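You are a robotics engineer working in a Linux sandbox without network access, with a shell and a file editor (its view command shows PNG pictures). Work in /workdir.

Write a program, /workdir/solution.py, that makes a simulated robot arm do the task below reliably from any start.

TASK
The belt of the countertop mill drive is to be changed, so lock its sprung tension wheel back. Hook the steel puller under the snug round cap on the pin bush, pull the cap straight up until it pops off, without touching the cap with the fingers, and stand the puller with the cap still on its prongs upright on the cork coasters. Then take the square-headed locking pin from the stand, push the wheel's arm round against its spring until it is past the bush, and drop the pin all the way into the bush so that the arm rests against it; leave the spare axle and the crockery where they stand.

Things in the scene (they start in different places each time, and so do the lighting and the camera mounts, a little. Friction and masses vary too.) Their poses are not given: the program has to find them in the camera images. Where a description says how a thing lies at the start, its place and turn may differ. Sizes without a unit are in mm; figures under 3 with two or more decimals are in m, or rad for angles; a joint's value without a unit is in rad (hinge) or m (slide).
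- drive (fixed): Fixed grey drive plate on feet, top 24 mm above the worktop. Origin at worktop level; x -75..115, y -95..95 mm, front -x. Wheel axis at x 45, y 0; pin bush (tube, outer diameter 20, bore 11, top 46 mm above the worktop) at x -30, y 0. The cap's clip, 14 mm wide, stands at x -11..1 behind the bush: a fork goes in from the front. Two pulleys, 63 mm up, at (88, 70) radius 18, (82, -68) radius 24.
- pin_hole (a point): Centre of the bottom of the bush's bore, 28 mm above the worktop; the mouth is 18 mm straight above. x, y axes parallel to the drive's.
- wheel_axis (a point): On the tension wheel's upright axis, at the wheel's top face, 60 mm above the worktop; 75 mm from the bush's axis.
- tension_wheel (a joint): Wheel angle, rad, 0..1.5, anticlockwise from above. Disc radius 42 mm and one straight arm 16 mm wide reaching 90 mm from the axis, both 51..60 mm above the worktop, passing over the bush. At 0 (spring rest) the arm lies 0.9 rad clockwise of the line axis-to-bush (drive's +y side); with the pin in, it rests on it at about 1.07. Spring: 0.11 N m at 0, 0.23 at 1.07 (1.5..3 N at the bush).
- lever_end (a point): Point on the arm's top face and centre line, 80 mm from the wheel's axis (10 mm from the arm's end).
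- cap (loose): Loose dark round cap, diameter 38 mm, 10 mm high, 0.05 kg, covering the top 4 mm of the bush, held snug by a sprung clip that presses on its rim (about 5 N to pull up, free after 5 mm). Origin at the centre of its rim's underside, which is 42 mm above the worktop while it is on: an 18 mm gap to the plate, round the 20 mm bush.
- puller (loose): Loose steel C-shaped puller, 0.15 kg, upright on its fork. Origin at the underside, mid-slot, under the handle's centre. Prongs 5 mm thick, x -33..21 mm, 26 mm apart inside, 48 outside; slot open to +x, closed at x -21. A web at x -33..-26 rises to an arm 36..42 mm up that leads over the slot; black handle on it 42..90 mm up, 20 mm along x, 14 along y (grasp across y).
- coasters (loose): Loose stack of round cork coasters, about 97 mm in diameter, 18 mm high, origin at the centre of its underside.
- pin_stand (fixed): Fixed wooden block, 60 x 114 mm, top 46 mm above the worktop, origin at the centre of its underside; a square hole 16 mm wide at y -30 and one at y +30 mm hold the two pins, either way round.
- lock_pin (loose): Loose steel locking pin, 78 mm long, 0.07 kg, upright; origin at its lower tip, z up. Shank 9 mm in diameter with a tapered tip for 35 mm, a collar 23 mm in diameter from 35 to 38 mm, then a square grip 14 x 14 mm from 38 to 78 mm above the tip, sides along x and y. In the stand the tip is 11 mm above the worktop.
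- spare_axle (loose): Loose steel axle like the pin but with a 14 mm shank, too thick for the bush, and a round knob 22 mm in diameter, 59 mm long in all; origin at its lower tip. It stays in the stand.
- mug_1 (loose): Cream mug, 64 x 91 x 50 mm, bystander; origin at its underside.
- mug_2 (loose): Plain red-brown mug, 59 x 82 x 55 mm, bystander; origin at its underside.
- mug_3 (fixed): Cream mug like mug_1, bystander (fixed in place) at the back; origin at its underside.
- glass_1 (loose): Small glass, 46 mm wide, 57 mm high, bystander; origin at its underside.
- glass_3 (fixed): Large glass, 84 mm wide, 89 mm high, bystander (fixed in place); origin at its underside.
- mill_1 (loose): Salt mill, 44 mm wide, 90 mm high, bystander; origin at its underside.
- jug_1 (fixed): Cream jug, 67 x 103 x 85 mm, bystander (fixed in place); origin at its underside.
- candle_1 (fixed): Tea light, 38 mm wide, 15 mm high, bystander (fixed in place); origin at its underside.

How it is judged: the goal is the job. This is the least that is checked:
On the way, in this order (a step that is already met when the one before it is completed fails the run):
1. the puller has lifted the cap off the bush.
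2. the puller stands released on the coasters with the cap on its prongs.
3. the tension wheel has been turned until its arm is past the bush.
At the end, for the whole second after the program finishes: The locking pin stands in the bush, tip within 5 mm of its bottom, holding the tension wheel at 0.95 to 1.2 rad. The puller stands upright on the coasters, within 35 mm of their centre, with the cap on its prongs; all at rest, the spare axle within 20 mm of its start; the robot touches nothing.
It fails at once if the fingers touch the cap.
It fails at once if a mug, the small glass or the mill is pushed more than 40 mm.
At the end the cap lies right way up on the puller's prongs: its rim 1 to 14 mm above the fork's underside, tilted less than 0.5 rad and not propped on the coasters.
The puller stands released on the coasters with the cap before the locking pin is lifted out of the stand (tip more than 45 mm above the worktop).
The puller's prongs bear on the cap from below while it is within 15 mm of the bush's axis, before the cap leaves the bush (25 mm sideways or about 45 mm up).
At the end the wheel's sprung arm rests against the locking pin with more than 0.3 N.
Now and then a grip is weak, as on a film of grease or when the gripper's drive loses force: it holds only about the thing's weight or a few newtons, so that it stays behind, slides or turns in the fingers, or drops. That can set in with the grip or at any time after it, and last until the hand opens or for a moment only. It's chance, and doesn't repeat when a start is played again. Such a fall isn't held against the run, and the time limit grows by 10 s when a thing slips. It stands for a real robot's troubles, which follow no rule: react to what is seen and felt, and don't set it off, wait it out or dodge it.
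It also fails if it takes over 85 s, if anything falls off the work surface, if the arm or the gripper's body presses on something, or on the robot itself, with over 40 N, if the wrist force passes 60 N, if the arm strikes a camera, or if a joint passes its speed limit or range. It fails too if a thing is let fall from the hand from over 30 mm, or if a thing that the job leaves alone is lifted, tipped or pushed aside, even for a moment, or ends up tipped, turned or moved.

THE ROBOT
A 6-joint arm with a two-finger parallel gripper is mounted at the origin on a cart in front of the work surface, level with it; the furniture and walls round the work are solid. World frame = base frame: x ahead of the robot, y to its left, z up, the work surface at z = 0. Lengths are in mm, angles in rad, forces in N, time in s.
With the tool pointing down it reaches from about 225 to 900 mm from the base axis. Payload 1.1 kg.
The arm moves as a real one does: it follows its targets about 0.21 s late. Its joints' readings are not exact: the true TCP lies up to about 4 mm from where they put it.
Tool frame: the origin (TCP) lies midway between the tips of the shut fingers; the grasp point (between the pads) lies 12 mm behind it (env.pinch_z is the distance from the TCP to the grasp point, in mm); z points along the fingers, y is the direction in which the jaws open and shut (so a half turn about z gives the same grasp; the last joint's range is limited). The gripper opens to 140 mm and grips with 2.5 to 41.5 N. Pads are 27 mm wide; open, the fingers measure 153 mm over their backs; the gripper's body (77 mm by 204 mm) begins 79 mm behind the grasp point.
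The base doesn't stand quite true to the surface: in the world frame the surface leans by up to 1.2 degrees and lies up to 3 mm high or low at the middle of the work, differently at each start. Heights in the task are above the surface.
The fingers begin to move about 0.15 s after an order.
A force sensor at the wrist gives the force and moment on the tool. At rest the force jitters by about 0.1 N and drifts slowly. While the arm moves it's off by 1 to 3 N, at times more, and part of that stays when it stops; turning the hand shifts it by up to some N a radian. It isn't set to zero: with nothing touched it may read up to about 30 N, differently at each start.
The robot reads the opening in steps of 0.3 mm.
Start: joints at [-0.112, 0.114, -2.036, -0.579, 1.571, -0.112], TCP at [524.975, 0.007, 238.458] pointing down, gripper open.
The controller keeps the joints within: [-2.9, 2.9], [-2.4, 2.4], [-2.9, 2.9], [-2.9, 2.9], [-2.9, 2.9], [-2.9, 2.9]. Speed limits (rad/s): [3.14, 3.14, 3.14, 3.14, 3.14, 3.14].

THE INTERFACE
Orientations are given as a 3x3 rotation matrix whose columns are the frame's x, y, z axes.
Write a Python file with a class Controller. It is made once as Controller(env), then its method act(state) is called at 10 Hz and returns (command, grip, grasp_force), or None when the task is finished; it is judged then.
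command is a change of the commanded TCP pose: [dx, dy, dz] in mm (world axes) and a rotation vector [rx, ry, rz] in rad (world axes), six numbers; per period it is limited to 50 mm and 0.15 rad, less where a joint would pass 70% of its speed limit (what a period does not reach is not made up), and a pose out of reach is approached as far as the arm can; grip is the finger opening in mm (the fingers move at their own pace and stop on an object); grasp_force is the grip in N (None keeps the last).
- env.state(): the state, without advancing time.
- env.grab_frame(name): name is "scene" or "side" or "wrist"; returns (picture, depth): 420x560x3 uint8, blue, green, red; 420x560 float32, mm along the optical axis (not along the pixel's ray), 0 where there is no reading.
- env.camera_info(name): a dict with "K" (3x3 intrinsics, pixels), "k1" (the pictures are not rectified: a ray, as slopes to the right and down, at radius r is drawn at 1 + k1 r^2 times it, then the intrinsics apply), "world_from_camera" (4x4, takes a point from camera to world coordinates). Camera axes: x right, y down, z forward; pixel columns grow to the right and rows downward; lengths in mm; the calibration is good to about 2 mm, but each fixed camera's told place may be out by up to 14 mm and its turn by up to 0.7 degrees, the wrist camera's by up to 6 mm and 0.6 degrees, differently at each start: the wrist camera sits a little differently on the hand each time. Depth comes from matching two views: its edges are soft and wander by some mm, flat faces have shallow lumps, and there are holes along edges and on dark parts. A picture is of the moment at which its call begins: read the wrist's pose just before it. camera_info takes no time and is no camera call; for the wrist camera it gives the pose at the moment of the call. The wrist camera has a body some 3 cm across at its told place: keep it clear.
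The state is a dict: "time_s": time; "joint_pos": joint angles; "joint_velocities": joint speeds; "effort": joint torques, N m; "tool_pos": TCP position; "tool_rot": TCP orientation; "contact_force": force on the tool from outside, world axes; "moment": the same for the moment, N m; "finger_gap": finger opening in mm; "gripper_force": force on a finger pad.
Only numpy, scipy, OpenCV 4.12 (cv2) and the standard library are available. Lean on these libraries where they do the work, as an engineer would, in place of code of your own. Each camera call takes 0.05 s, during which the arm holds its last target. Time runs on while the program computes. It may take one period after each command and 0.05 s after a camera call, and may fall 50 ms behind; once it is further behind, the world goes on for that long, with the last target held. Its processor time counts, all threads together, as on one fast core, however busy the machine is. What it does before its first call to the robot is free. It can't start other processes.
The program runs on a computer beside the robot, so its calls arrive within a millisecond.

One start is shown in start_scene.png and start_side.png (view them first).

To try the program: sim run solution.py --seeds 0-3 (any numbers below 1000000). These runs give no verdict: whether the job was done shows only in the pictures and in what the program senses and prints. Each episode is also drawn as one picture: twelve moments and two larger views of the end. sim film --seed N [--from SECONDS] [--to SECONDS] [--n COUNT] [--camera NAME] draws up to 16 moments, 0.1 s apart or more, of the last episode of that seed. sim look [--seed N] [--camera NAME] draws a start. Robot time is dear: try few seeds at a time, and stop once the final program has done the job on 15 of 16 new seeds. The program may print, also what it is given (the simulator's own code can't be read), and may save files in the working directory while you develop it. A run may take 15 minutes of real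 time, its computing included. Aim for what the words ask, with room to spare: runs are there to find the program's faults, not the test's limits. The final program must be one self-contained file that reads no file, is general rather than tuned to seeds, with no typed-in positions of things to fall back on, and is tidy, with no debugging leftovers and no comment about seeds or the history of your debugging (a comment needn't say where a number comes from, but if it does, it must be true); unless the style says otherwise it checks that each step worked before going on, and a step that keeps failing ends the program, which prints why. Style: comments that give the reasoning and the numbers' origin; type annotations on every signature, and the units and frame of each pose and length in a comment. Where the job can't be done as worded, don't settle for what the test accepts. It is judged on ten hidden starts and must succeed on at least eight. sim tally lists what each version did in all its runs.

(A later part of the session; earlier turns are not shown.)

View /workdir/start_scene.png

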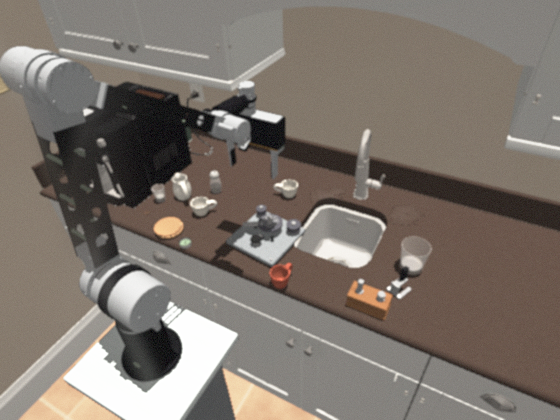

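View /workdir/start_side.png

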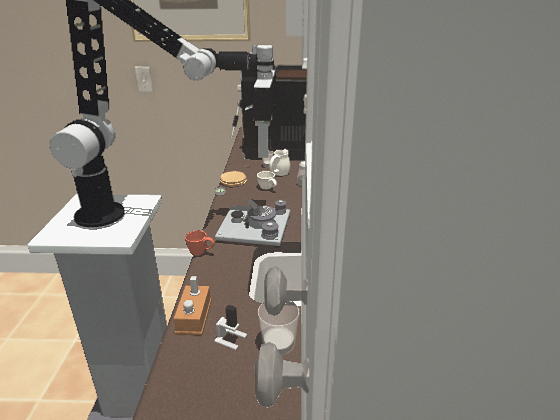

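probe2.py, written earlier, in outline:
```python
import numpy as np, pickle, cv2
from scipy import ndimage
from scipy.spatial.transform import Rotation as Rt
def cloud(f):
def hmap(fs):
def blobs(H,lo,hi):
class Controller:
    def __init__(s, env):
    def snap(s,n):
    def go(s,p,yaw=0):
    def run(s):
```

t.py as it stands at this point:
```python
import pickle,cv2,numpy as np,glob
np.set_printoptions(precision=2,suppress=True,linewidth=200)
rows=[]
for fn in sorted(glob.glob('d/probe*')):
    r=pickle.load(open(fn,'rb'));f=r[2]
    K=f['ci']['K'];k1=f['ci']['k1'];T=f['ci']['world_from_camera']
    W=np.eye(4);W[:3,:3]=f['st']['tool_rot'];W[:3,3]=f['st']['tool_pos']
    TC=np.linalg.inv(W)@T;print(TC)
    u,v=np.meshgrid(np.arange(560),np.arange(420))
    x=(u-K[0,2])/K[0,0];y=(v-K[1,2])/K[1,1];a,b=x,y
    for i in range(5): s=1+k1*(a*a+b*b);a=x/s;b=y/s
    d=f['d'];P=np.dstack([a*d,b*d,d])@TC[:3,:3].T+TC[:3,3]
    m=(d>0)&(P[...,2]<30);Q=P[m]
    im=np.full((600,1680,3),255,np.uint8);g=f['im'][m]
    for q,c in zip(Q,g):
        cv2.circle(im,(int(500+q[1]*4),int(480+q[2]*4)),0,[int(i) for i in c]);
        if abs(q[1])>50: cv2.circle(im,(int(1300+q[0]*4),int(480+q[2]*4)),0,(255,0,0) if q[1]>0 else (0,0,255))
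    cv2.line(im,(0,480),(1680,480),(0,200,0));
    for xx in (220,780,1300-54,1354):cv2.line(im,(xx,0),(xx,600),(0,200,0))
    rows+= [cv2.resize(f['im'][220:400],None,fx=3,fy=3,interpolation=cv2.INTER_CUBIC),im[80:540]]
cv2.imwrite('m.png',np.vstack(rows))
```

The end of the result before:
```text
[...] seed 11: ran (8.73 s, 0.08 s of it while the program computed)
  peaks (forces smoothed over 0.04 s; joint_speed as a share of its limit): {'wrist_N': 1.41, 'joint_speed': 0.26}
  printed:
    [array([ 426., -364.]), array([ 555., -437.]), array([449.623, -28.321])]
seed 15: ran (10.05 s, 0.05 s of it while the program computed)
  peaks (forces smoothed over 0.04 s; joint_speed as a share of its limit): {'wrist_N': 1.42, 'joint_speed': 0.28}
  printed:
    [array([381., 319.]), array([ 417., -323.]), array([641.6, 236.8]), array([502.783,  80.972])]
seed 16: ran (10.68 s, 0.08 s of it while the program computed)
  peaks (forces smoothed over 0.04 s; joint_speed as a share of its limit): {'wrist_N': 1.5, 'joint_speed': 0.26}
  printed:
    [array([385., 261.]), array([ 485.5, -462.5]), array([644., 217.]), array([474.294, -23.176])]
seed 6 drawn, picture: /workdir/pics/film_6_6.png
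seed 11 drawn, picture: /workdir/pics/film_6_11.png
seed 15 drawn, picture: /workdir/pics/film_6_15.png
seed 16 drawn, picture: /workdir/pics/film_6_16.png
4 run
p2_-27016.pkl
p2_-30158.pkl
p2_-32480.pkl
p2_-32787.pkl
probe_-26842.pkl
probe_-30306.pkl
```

```bash
cd /workdir; cat > t.py <<'E'
import pickle,cv2,numpy as np,glob
from probe2 import *
rows=[];hs=[]
for fn in sorted(glob.glob('d/p2*')):
    r=pickle.load(open(fn,'rb'))
    H=hmap([r[0],r[2],r[3]])
    hs.append(cv2.applyColorMap(np.clip((H[::-1,::-1]+10)*2.2,0,255).astype(np.uint8),cv2.COLORMAP_TURBO))
    ims=[f['im'] for f in r[4:7]]
    rows.append(np.hstack(ims))
cv2.imwrite('m.png',np.vstack(rows));cv2.imwrite('m2.png',cv2.resize(np.vstack([np.hstack(hs[:2]),np.hstack(hs[2:])]),None,fx=1.5,fy=1.5,interpolation=0))
E
python3 t.py
```

View /workdir/m.png

View /workdir/m2.png

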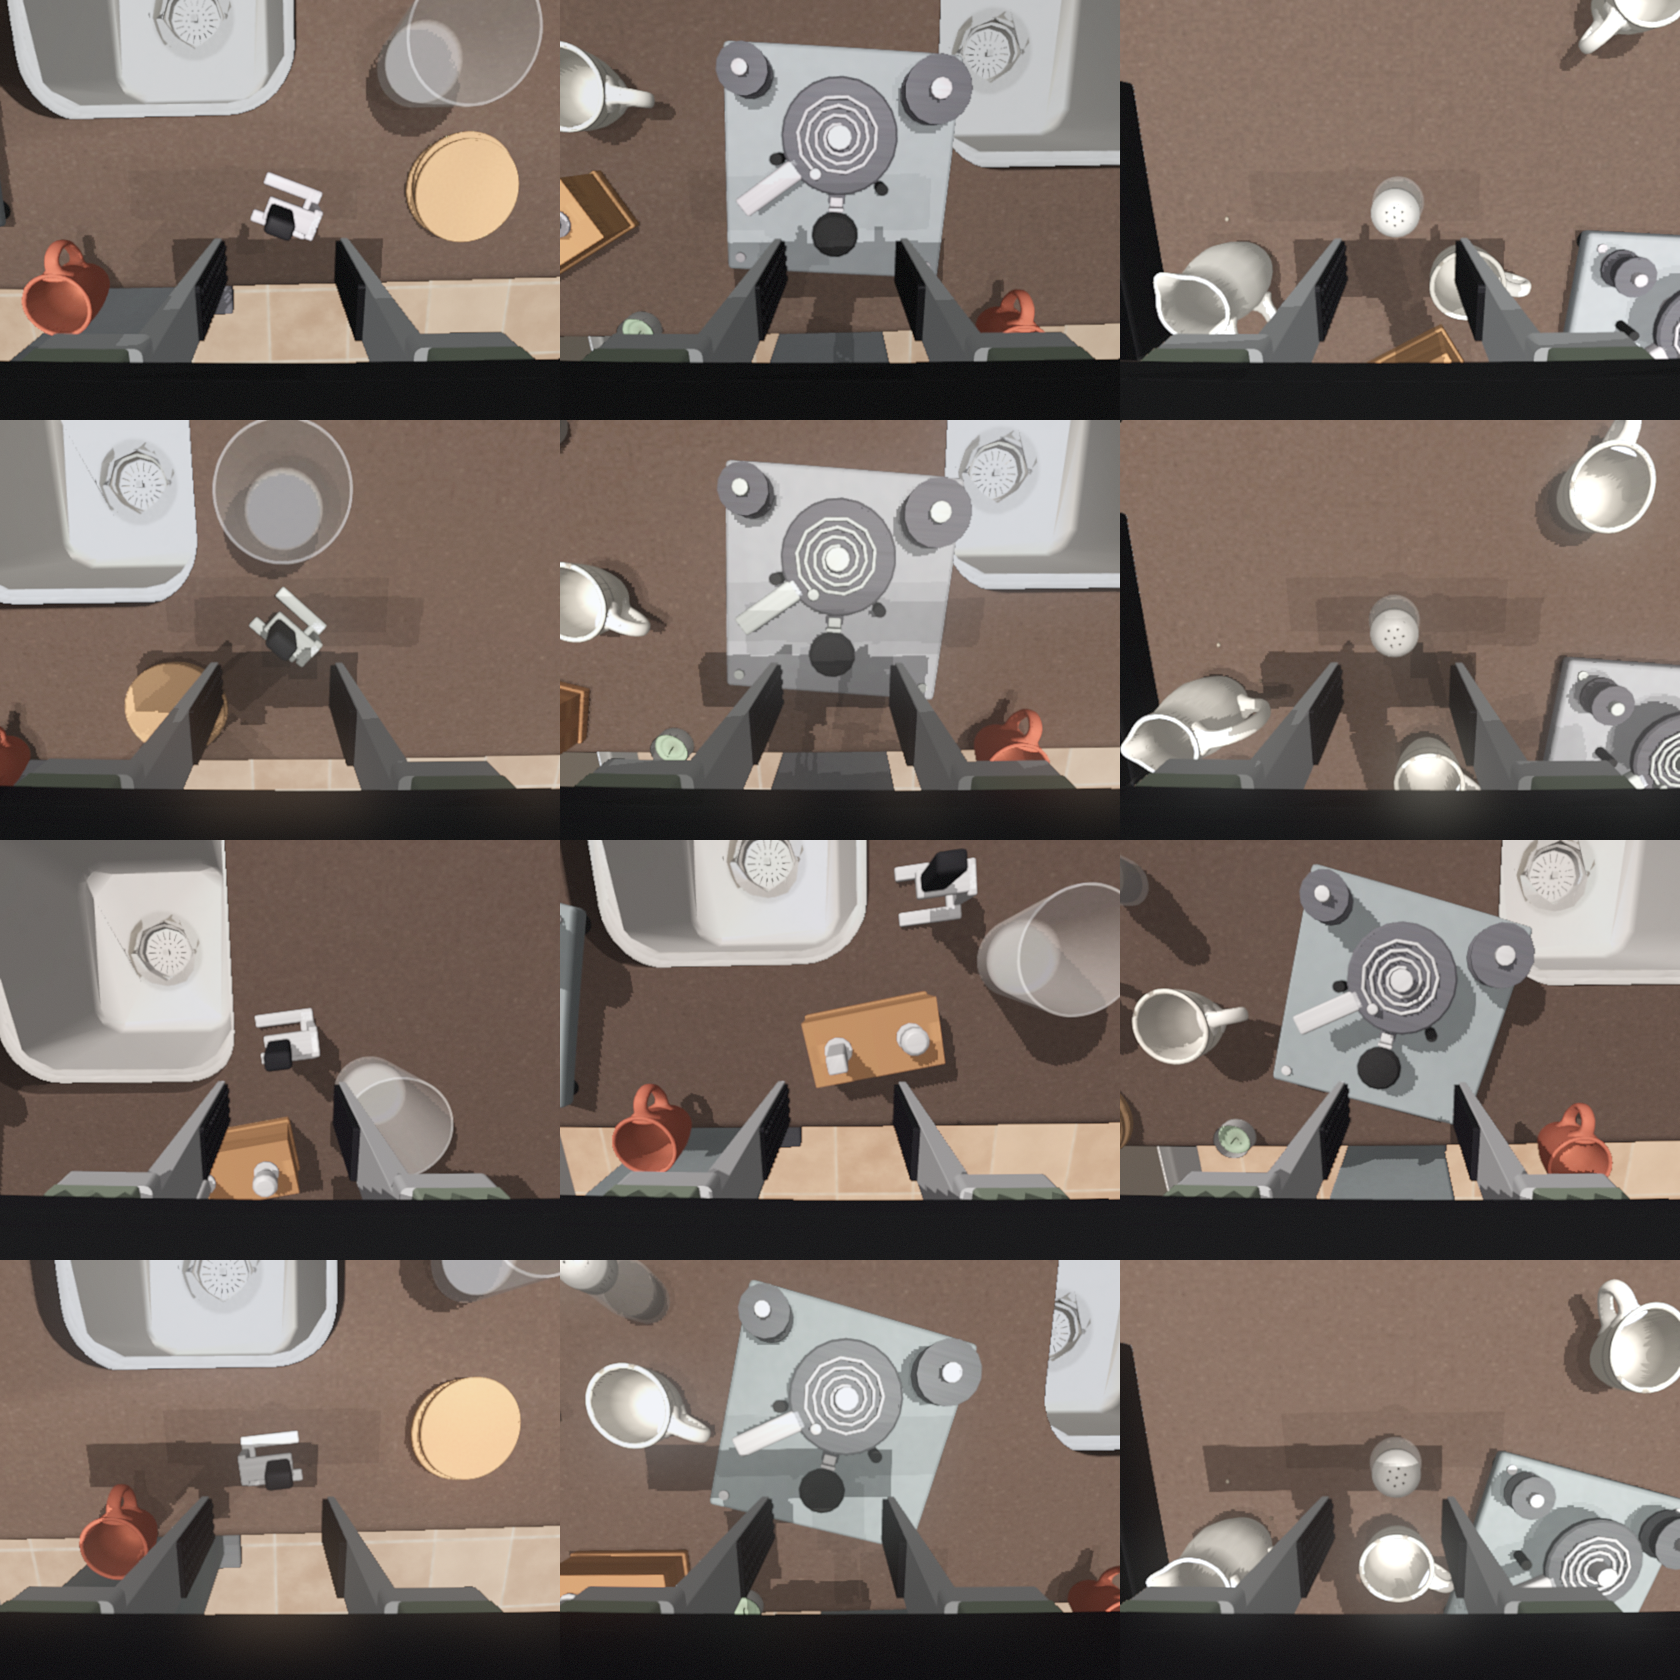

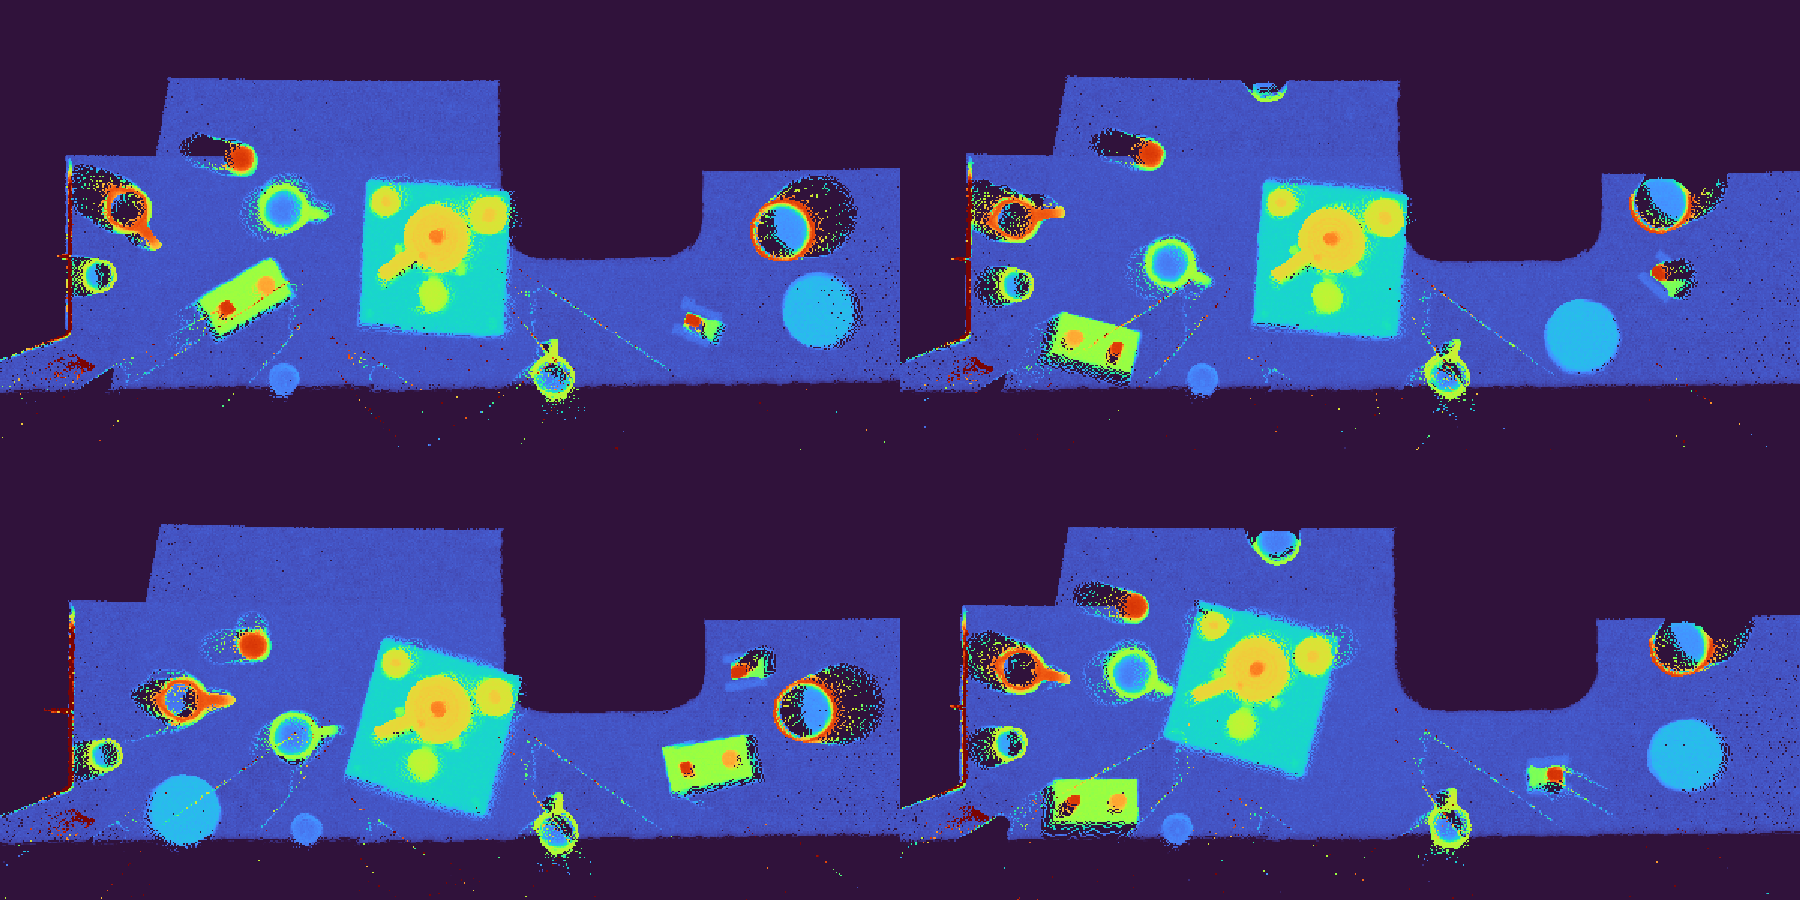

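```bash
cd /workdir; cat > t.py <<'E'
import pickle,cv2,numpy as np,glob
fs=[pickle.load(open(fn,'rb')) for fn in sorted(glob.glob('d/p2*'))]
sel=[(0,4,287,205),(1,4,287,205),(2,4,287,200),(2,5,375,50),(2,5,290,205),(0,5,275,215),(3,4,270,200),(3,5,262,215)]
out=[]
for a,b,u,v in sel:
    f=fs[a][b];sl=np.s_[v-50:v+50,u-50:u+50]
    im=cv2.resize(f['im'][sl],None,fx=4.4,fy=4.4,interpolation=cv2.INTER_CUBIC)
    d=f['d'][sl];mx=np.percentile(d,95)
    c=cv2.applyColorMap(np.clip((mx-d+5)*2.3,0,255).astype(np.uint8),cv2.COLORMAP_TURBO);c[d==0]=0
    c=cv2.resize(c,None,fx=4.4,fy=4.4,interpolation=0);c[cv2.Canny(im,20,40)>0]=255
    out.append(np.vstack([im,c]))
cv2.imwrite('m.png',np.vstack([np.hstack(out[:4]),np.hstack(out[4:])]))
E
python3 t.py
```

View /workdir/m.png

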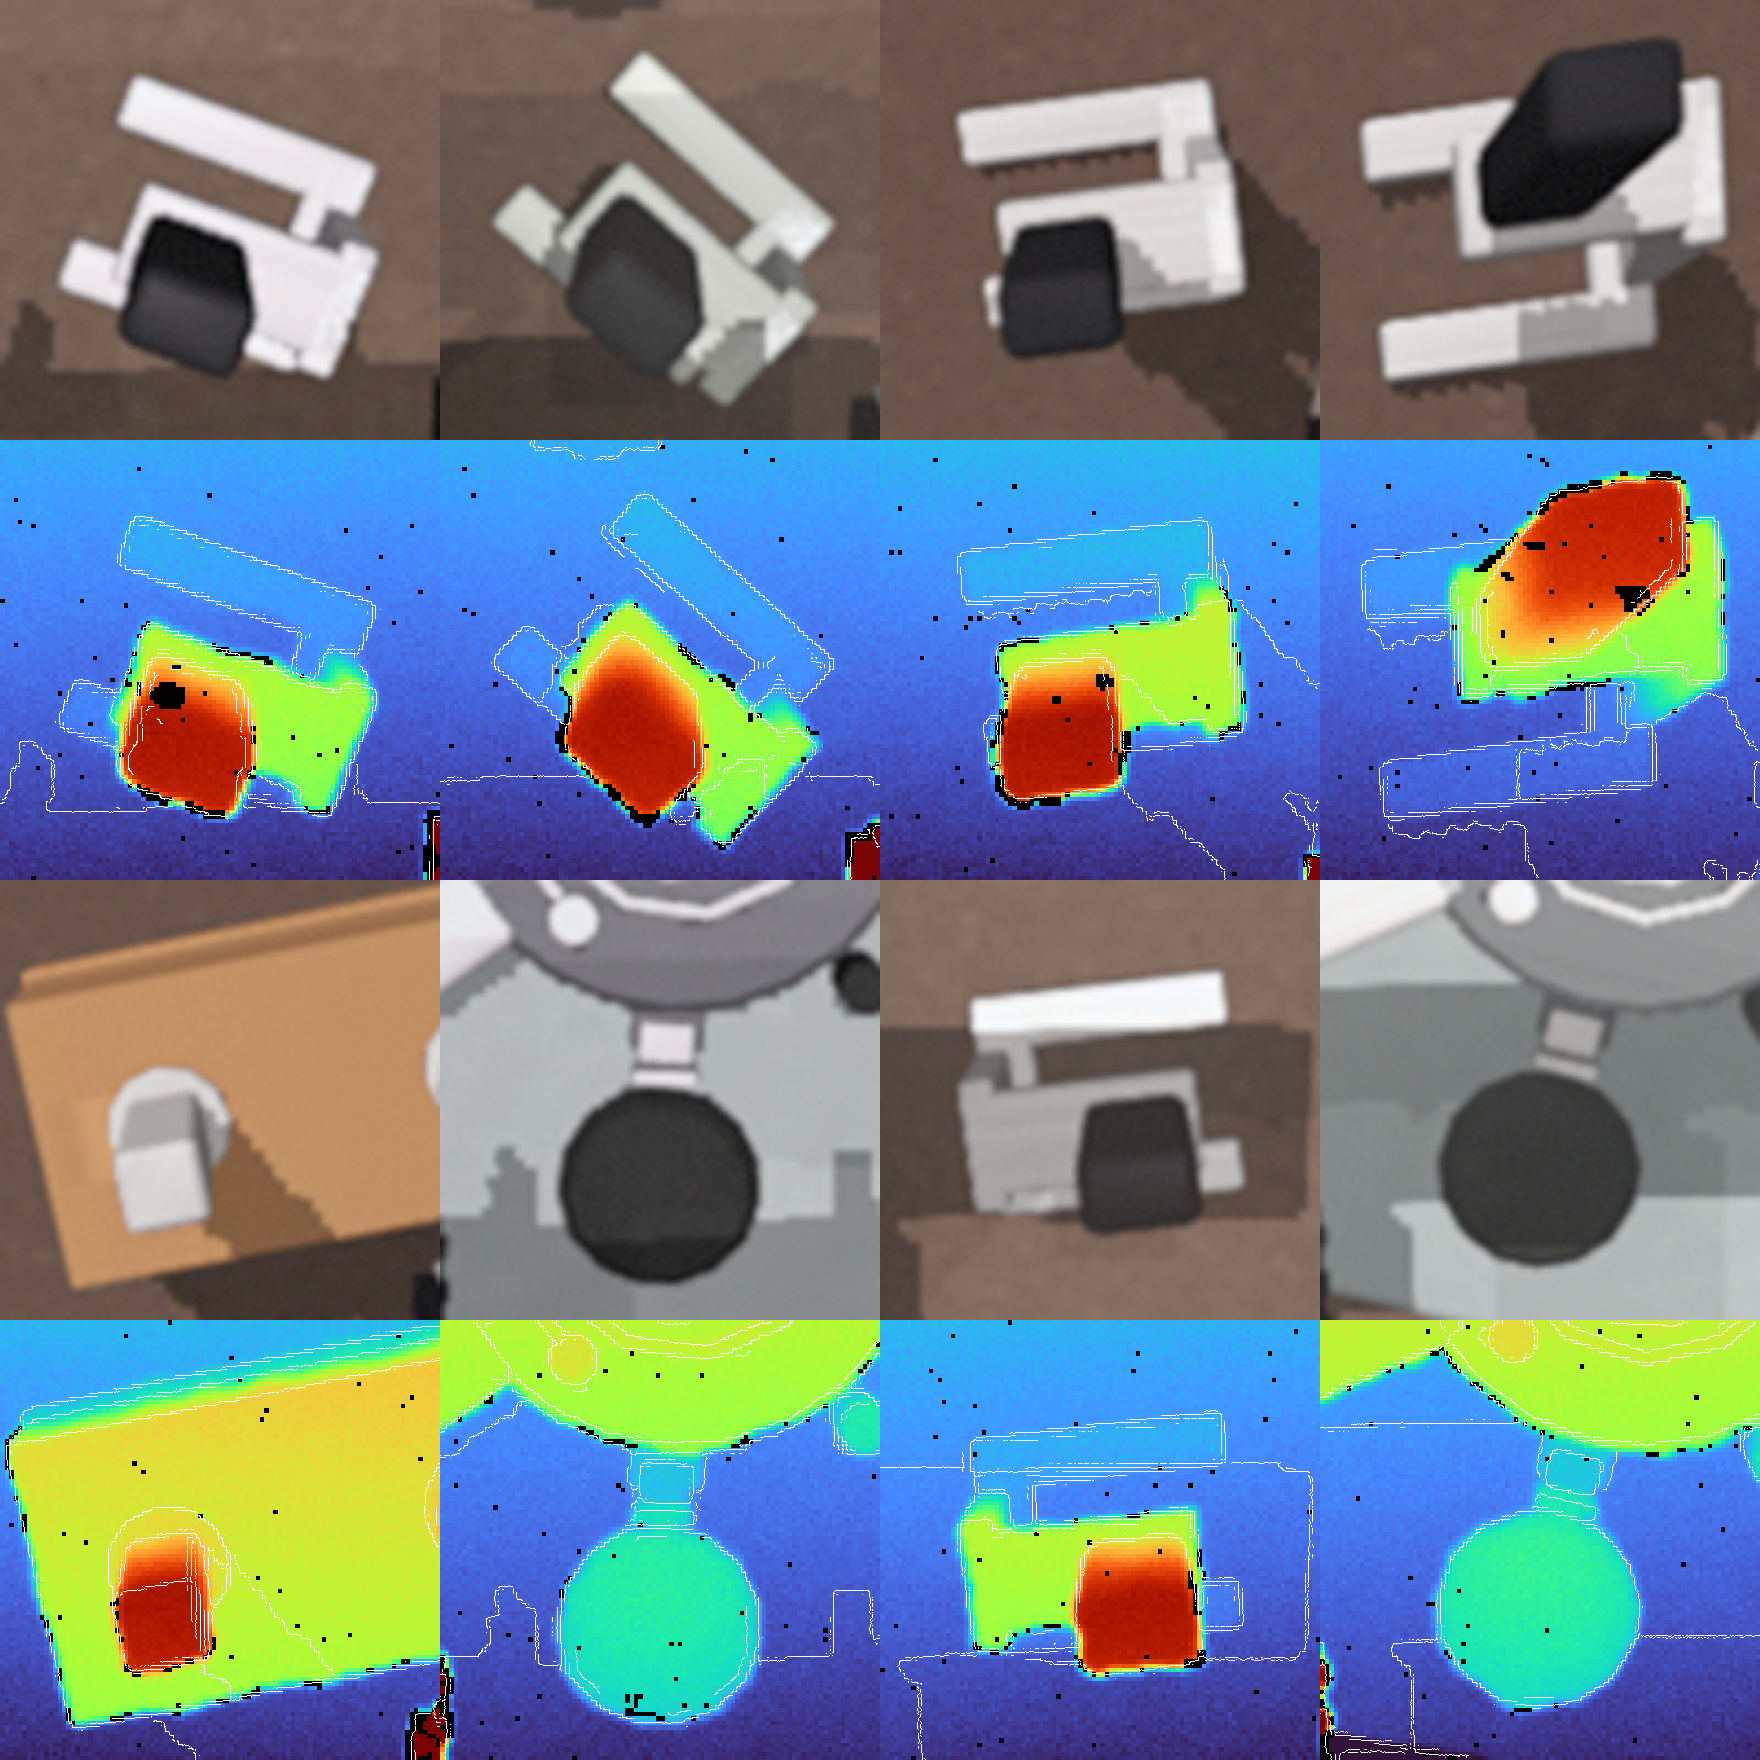

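```bash
cd /workdir; cat > t.py <<'E'
import pickle,cv2,numpy as np,glob
from probe2 import *
fs=[pickle.load(open(fn,'rb')) for fn in sorted(glob.glob('d/p2*'))]
def ortho(f,c,yaw,h,half,sc):
    K=f['ci']['K'];k1=f['ci']['k1'];T=np.linalg.inv(f['ci']['world_from_camera'])
    P,_=cloud(f)
    g=np.arange(-half,half,1/sc);X,Y=np.meshgrid(g,-g);cs,sn=np.cos(yaw),np.sin(yaw)
    W=np.dstack([c[0]+cs*X-sn*Y,c[1]+sn*X+cs*Y,np.full_like(X,h)])@T[:3,:3].T+T[:3,3]
    a=W[...,:2]/W[...,2:];a=a*(1+k1*(a*a).sum(-1,keepdims=True))
    im=cv2.remap(f['im'],(a[...,0]*K[0,0]+K[0,2]).astype('f4'),(a[...,1]*K[0,0]+K[1,2]).astype('f4'),cv2.INTER_CUBIC)
    for k in range(0,im.shape[0],int(10*sc)): im[k,::3]=(0,255,0);im[::3,k]=(0,255,0)
    return im
f=fs[3][4];P,c=cloud(f)
m=(np.abs(P[:,2]-90)<3)&(np.linalg.norm(P[:,:2]-[423,-373],axis=1)<30);c0=P[m,:2].mean(0);print(c0)
import probe2
# plane height
K=f['ci']['K'];T=f['ci']['world_from_camera'];z0=(T@np.r_[(np.array([240,170])-K[:2,2])/K[0,0]*f['d'][170,240],f['d'][170,240],1])[2];print(z0)
a=[ortho(f,c0,-1.51,z0+h,50,6) for h in (5,42,90)]
f=fs[0][5];P,c=cloud(f)
m=(np.abs(P[:,2]-52)<2)&(np.linalg.norm(P[:,:2]-[455,-30],axis=1)<35);c0=P[m,:2].mean(0);print(c0)
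H=np.zeros((600,600),np.uint8);q=((P[:,:2]-c0)*[2.5,-2.5]+[200,300]).astype(int);m=((q>=0)&(q<600)).all(1);np.maximum.at(H,(q[m,1],q[m,0]),np.clip(P[m,2]*3,0,255).astype(np.uint8))
H=cv2.dilate(H,np.ones((3,3)))
for p in [(75,0),(25,0),(33,0),(48,52),(36,-38),(60,10),(44,20),(119,62),(110,-75)]: print(p,H[int(300-p[1]*2.5),int(200+p[0]*2.5)]/3)
cv2.imwrite('m.png',np.vstack([np.hstack(a),np.hstack([cv2.applyColorMap(H,cv2.COLORMAP_TURBO),ortho(f,c0+[40,0],0,24,100,3),ortho(f,c0+[40,0],0,60,100,3)])]))
# fingers
np.set_printoptions(precision=2,suppress=True,linewidth=200)
for fn in sorted(glob.glob('d/p*')):
  r=pickle.load(open(fn,'rb'))
  for f in [f for f in r if f['n']=='wrist'][:5]:
    W=np.eye(4);W[:3,:3]=f['st']['tool_rot'];W[:3,3]=f['st']['tool_pos']
    K=f['ci']['K'];k1=f['ci']['k1'];TC=np.linalg.inv(W)@f['ci']['world_from_camera']
    u,v=np.meshgrid(np.arange(560),np.arange(420))
    x=(u-K[0,2])/K[0,0];y=(v-K[1,2])/K[1,1];a,b=x,y
    for i in range(5): s=1+k1*(a*a+b*b);a=x/s;b=y/s
    d=f['d'];Q=(np.dstack([a*d,b*d,d])@TC[:3,:3].T+TC[:3,3])[d>0];g=f['im'][d>0].max(1)
    gap=f['st']['finger_gap'];o=[]
    for sg in (1,-1):
        m=(Q[:,2]>-48)&(Q[:,2]<-12)&(np.abs(Q[:,0])<7)&(np.abs(sg*Q[:,1]-gap/2)<12);yy=np.median(Q[m,1])
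        m=(Q[:,2]>-48)&(Q[:,2]<-12)&(np.abs(Q[:,0]-13)<9)&(np.abs(sg*(Q[:,1]-yy)-4)<1.5);xx=np.median(Q[m,0])
        m=(np.abs(Q[:,0]-xx+12)<9)&(np.abs(sg*(Q[:,1]-yy)-1.5)<.6)&(np.abs(Q[:,2]+57)<9);zz=np.median(Q[m,2])
        m=(np.abs(Q[:,0]-xx+12)<9)&(np.abs(sg*(Q[:,1]-yy)-3)<3)&(np.abs(Q[:,2]+72)<6);y2=np.median(Q[m,1])
        o.append([xx,yy,zz,y2])
    o=np.array(o);print(fn,gap,o.mean(0),o[0]-o[1])
E
python3 t.py
```

View /workdir/m.png

```text
[nan nan]
-4.829187024764224
[457.12085351 -27.93580425]
(75, 0) 77.0
(25, 0) 36.666666666666664
(33, 0) 0.0
(48, 52) 0.0
(36, -38) 44.0
(60, 10) 60.333333333333336
(44, 20) 60.0
(119, 62) 63.333333333333336
(110, -75) 63.333333333333336
d/p2_-27016.pkl 139.69500000000002 [ 13.19   2.15 -60.55   2.58] [  0.38 139.92   1.27 145.5 ]
d/p2_-27016.pkl 139.69500000000002 [ 13.07   2.11 -60.71   2.61] [  0.32 140.07   1.27 145.43]
d/p2_-27016.pkl 139.69500000000002 [ 13.05   2.16 -60.43   2.62] [  0.29 139.85   1.18 145.51]
d/p2_-27016.pkl 59.965 [ 12.92   1.97 -60.61   2.72] [ 0.33 60.09  0.83 65.48]
d/p2_-27016.pkl 59.965 [ 12.94   1.9  -60.91   2.71] [ 0.22 59.9   1.21 65.53]
d/p2_-30158.pkl 139.69500000000002 [ 10.14  -0.55 -59.36  -0.44] [ -0.52 139.22  -0.95 144.69]
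d/p2_-30158.pkl 139.69500000000002 [ 10.18  -0.51 -59.44  -0.52] [ -0.45 139.14  -1.12 144.68]
d/p2_-30158.pkl 139.69500000000002 [ 10.14  -0.59 -59.46  -0.46] [ -0.53 139.15  -0.85 144.64]
d/p2_-30158.pkl 59.965 [ 10.42  -0.65 -59.61  -0.39] [-0.74 59.85 -0.06 65.22]
d/p2_-30158.pkl 59.965 [ 10.41  -0.59 -59.65  -0.45] [-0.52 59.79  0.01 65.3 ]
d/p2_-32480.pkl 139.69500000000002 [  8.69   1.98 -54.38   2.  ] [ -0.59 139.64  -0.67 145.1 ]
d/p2_-32480.pkl 139.69500000000002 [  8.72   2.01 -55.68   1.97] [ -0.55 139.8    1.87 145.01]
d/p2_-32480.pkl 139.69500000000002 [  8.66   2.02 -54.01   2.01] [ -0.61 139.58  -1.23 145.  ]
d/p2_-32480.pkl 59.965 [  8.84   1.97 -53.91   1.96] [-0.21 59.83 -0.36 65.6 ]
d/p2_-32480.pkl 59.965 [  8.89   2.07 -53.85   1.94] [-0.39 60.   -0.67 65.57]
d/p2_-32787.pkl 139.69500000000002 [ 13.87  -5.12 -59.94  -4.73] [ -0.29 140.34   1.49 145.55]
d/p2_-32787.pkl 139.69500000000002 [ 13.8   -5.18 -59.85  -4.71] [ -0.31 140.39   1.53 145.53]
d/p2_-32787.pkl 139.69500000000002 [ 13.88  -5.2  -59.81  -4.69] [ -0.17 140.31   1.34 145.5 ]
d/p2_-32787.pkl 59.965 [ 14.05  -5.13 -59.56  -4.68] [-0.29 60.08  0.3  65.68]
d/p2_-32787.pkl 59.965 [ 13.97  -5.14 -59.55  -4.71] [-0.46 59.85  0.42 65.78]
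d/probe_-26842.pkl 139.69500000000002 [ 10.9   -3.65 -57.95  -3.36] [  0.62 139.67   2.13 144.94]
d/probe_-26842.pkl 139.69500000000002 [ 10.84  -3.74 -57.89  -3.37] [  0.63 139.65   2.04 145.02]
d/probe_-26842.pkl 139.69500000000002 [ 10.83  -3.67 -57.69  -3.35] [  0.58 139.55   1.72 144.96]
d/probe_-26842.pkl 139.69500000000002 [ 10.9   -3.72 -58.4   -3.34] [  0.53 139.59   3.25 144.96]
d/probe_-30306.pkl 139.69500000000002 [ 10.53   2.18 -59.57   2.86] [ -0.05 138.9    3.73 144.3 ]
d/probe_-30306.pkl 139.69500000000002 [ 10.46   2.26 -59.94   2.85] [  0.17 138.98   4.15 144.28]
d/probe_-30306.pkl 139.69500000000002 [ 10.6    2.19 -59.87   2.88] [  0.17 138.94   3.97 144.2 ]
d/probe_-30306.pkl 139.69500000000002 [ 10.51   2.24 -59.84   2.88] [  0.08 138.93   4.   144.38]
/workdir/t.py:14: RuntimeWarning: Mean of empty slice.
  m=(np.abs(P[:,2]-90)<3)&(np.linalg.norm(P[:,:2]-[423,-373],axis=1)<30);c0=P[m,:2].mean(0);print(c0)
numpy/_core/_methods.py:136: RuntimeWarning: invalid value encountered in divide
  ret = um.true_divide(
```

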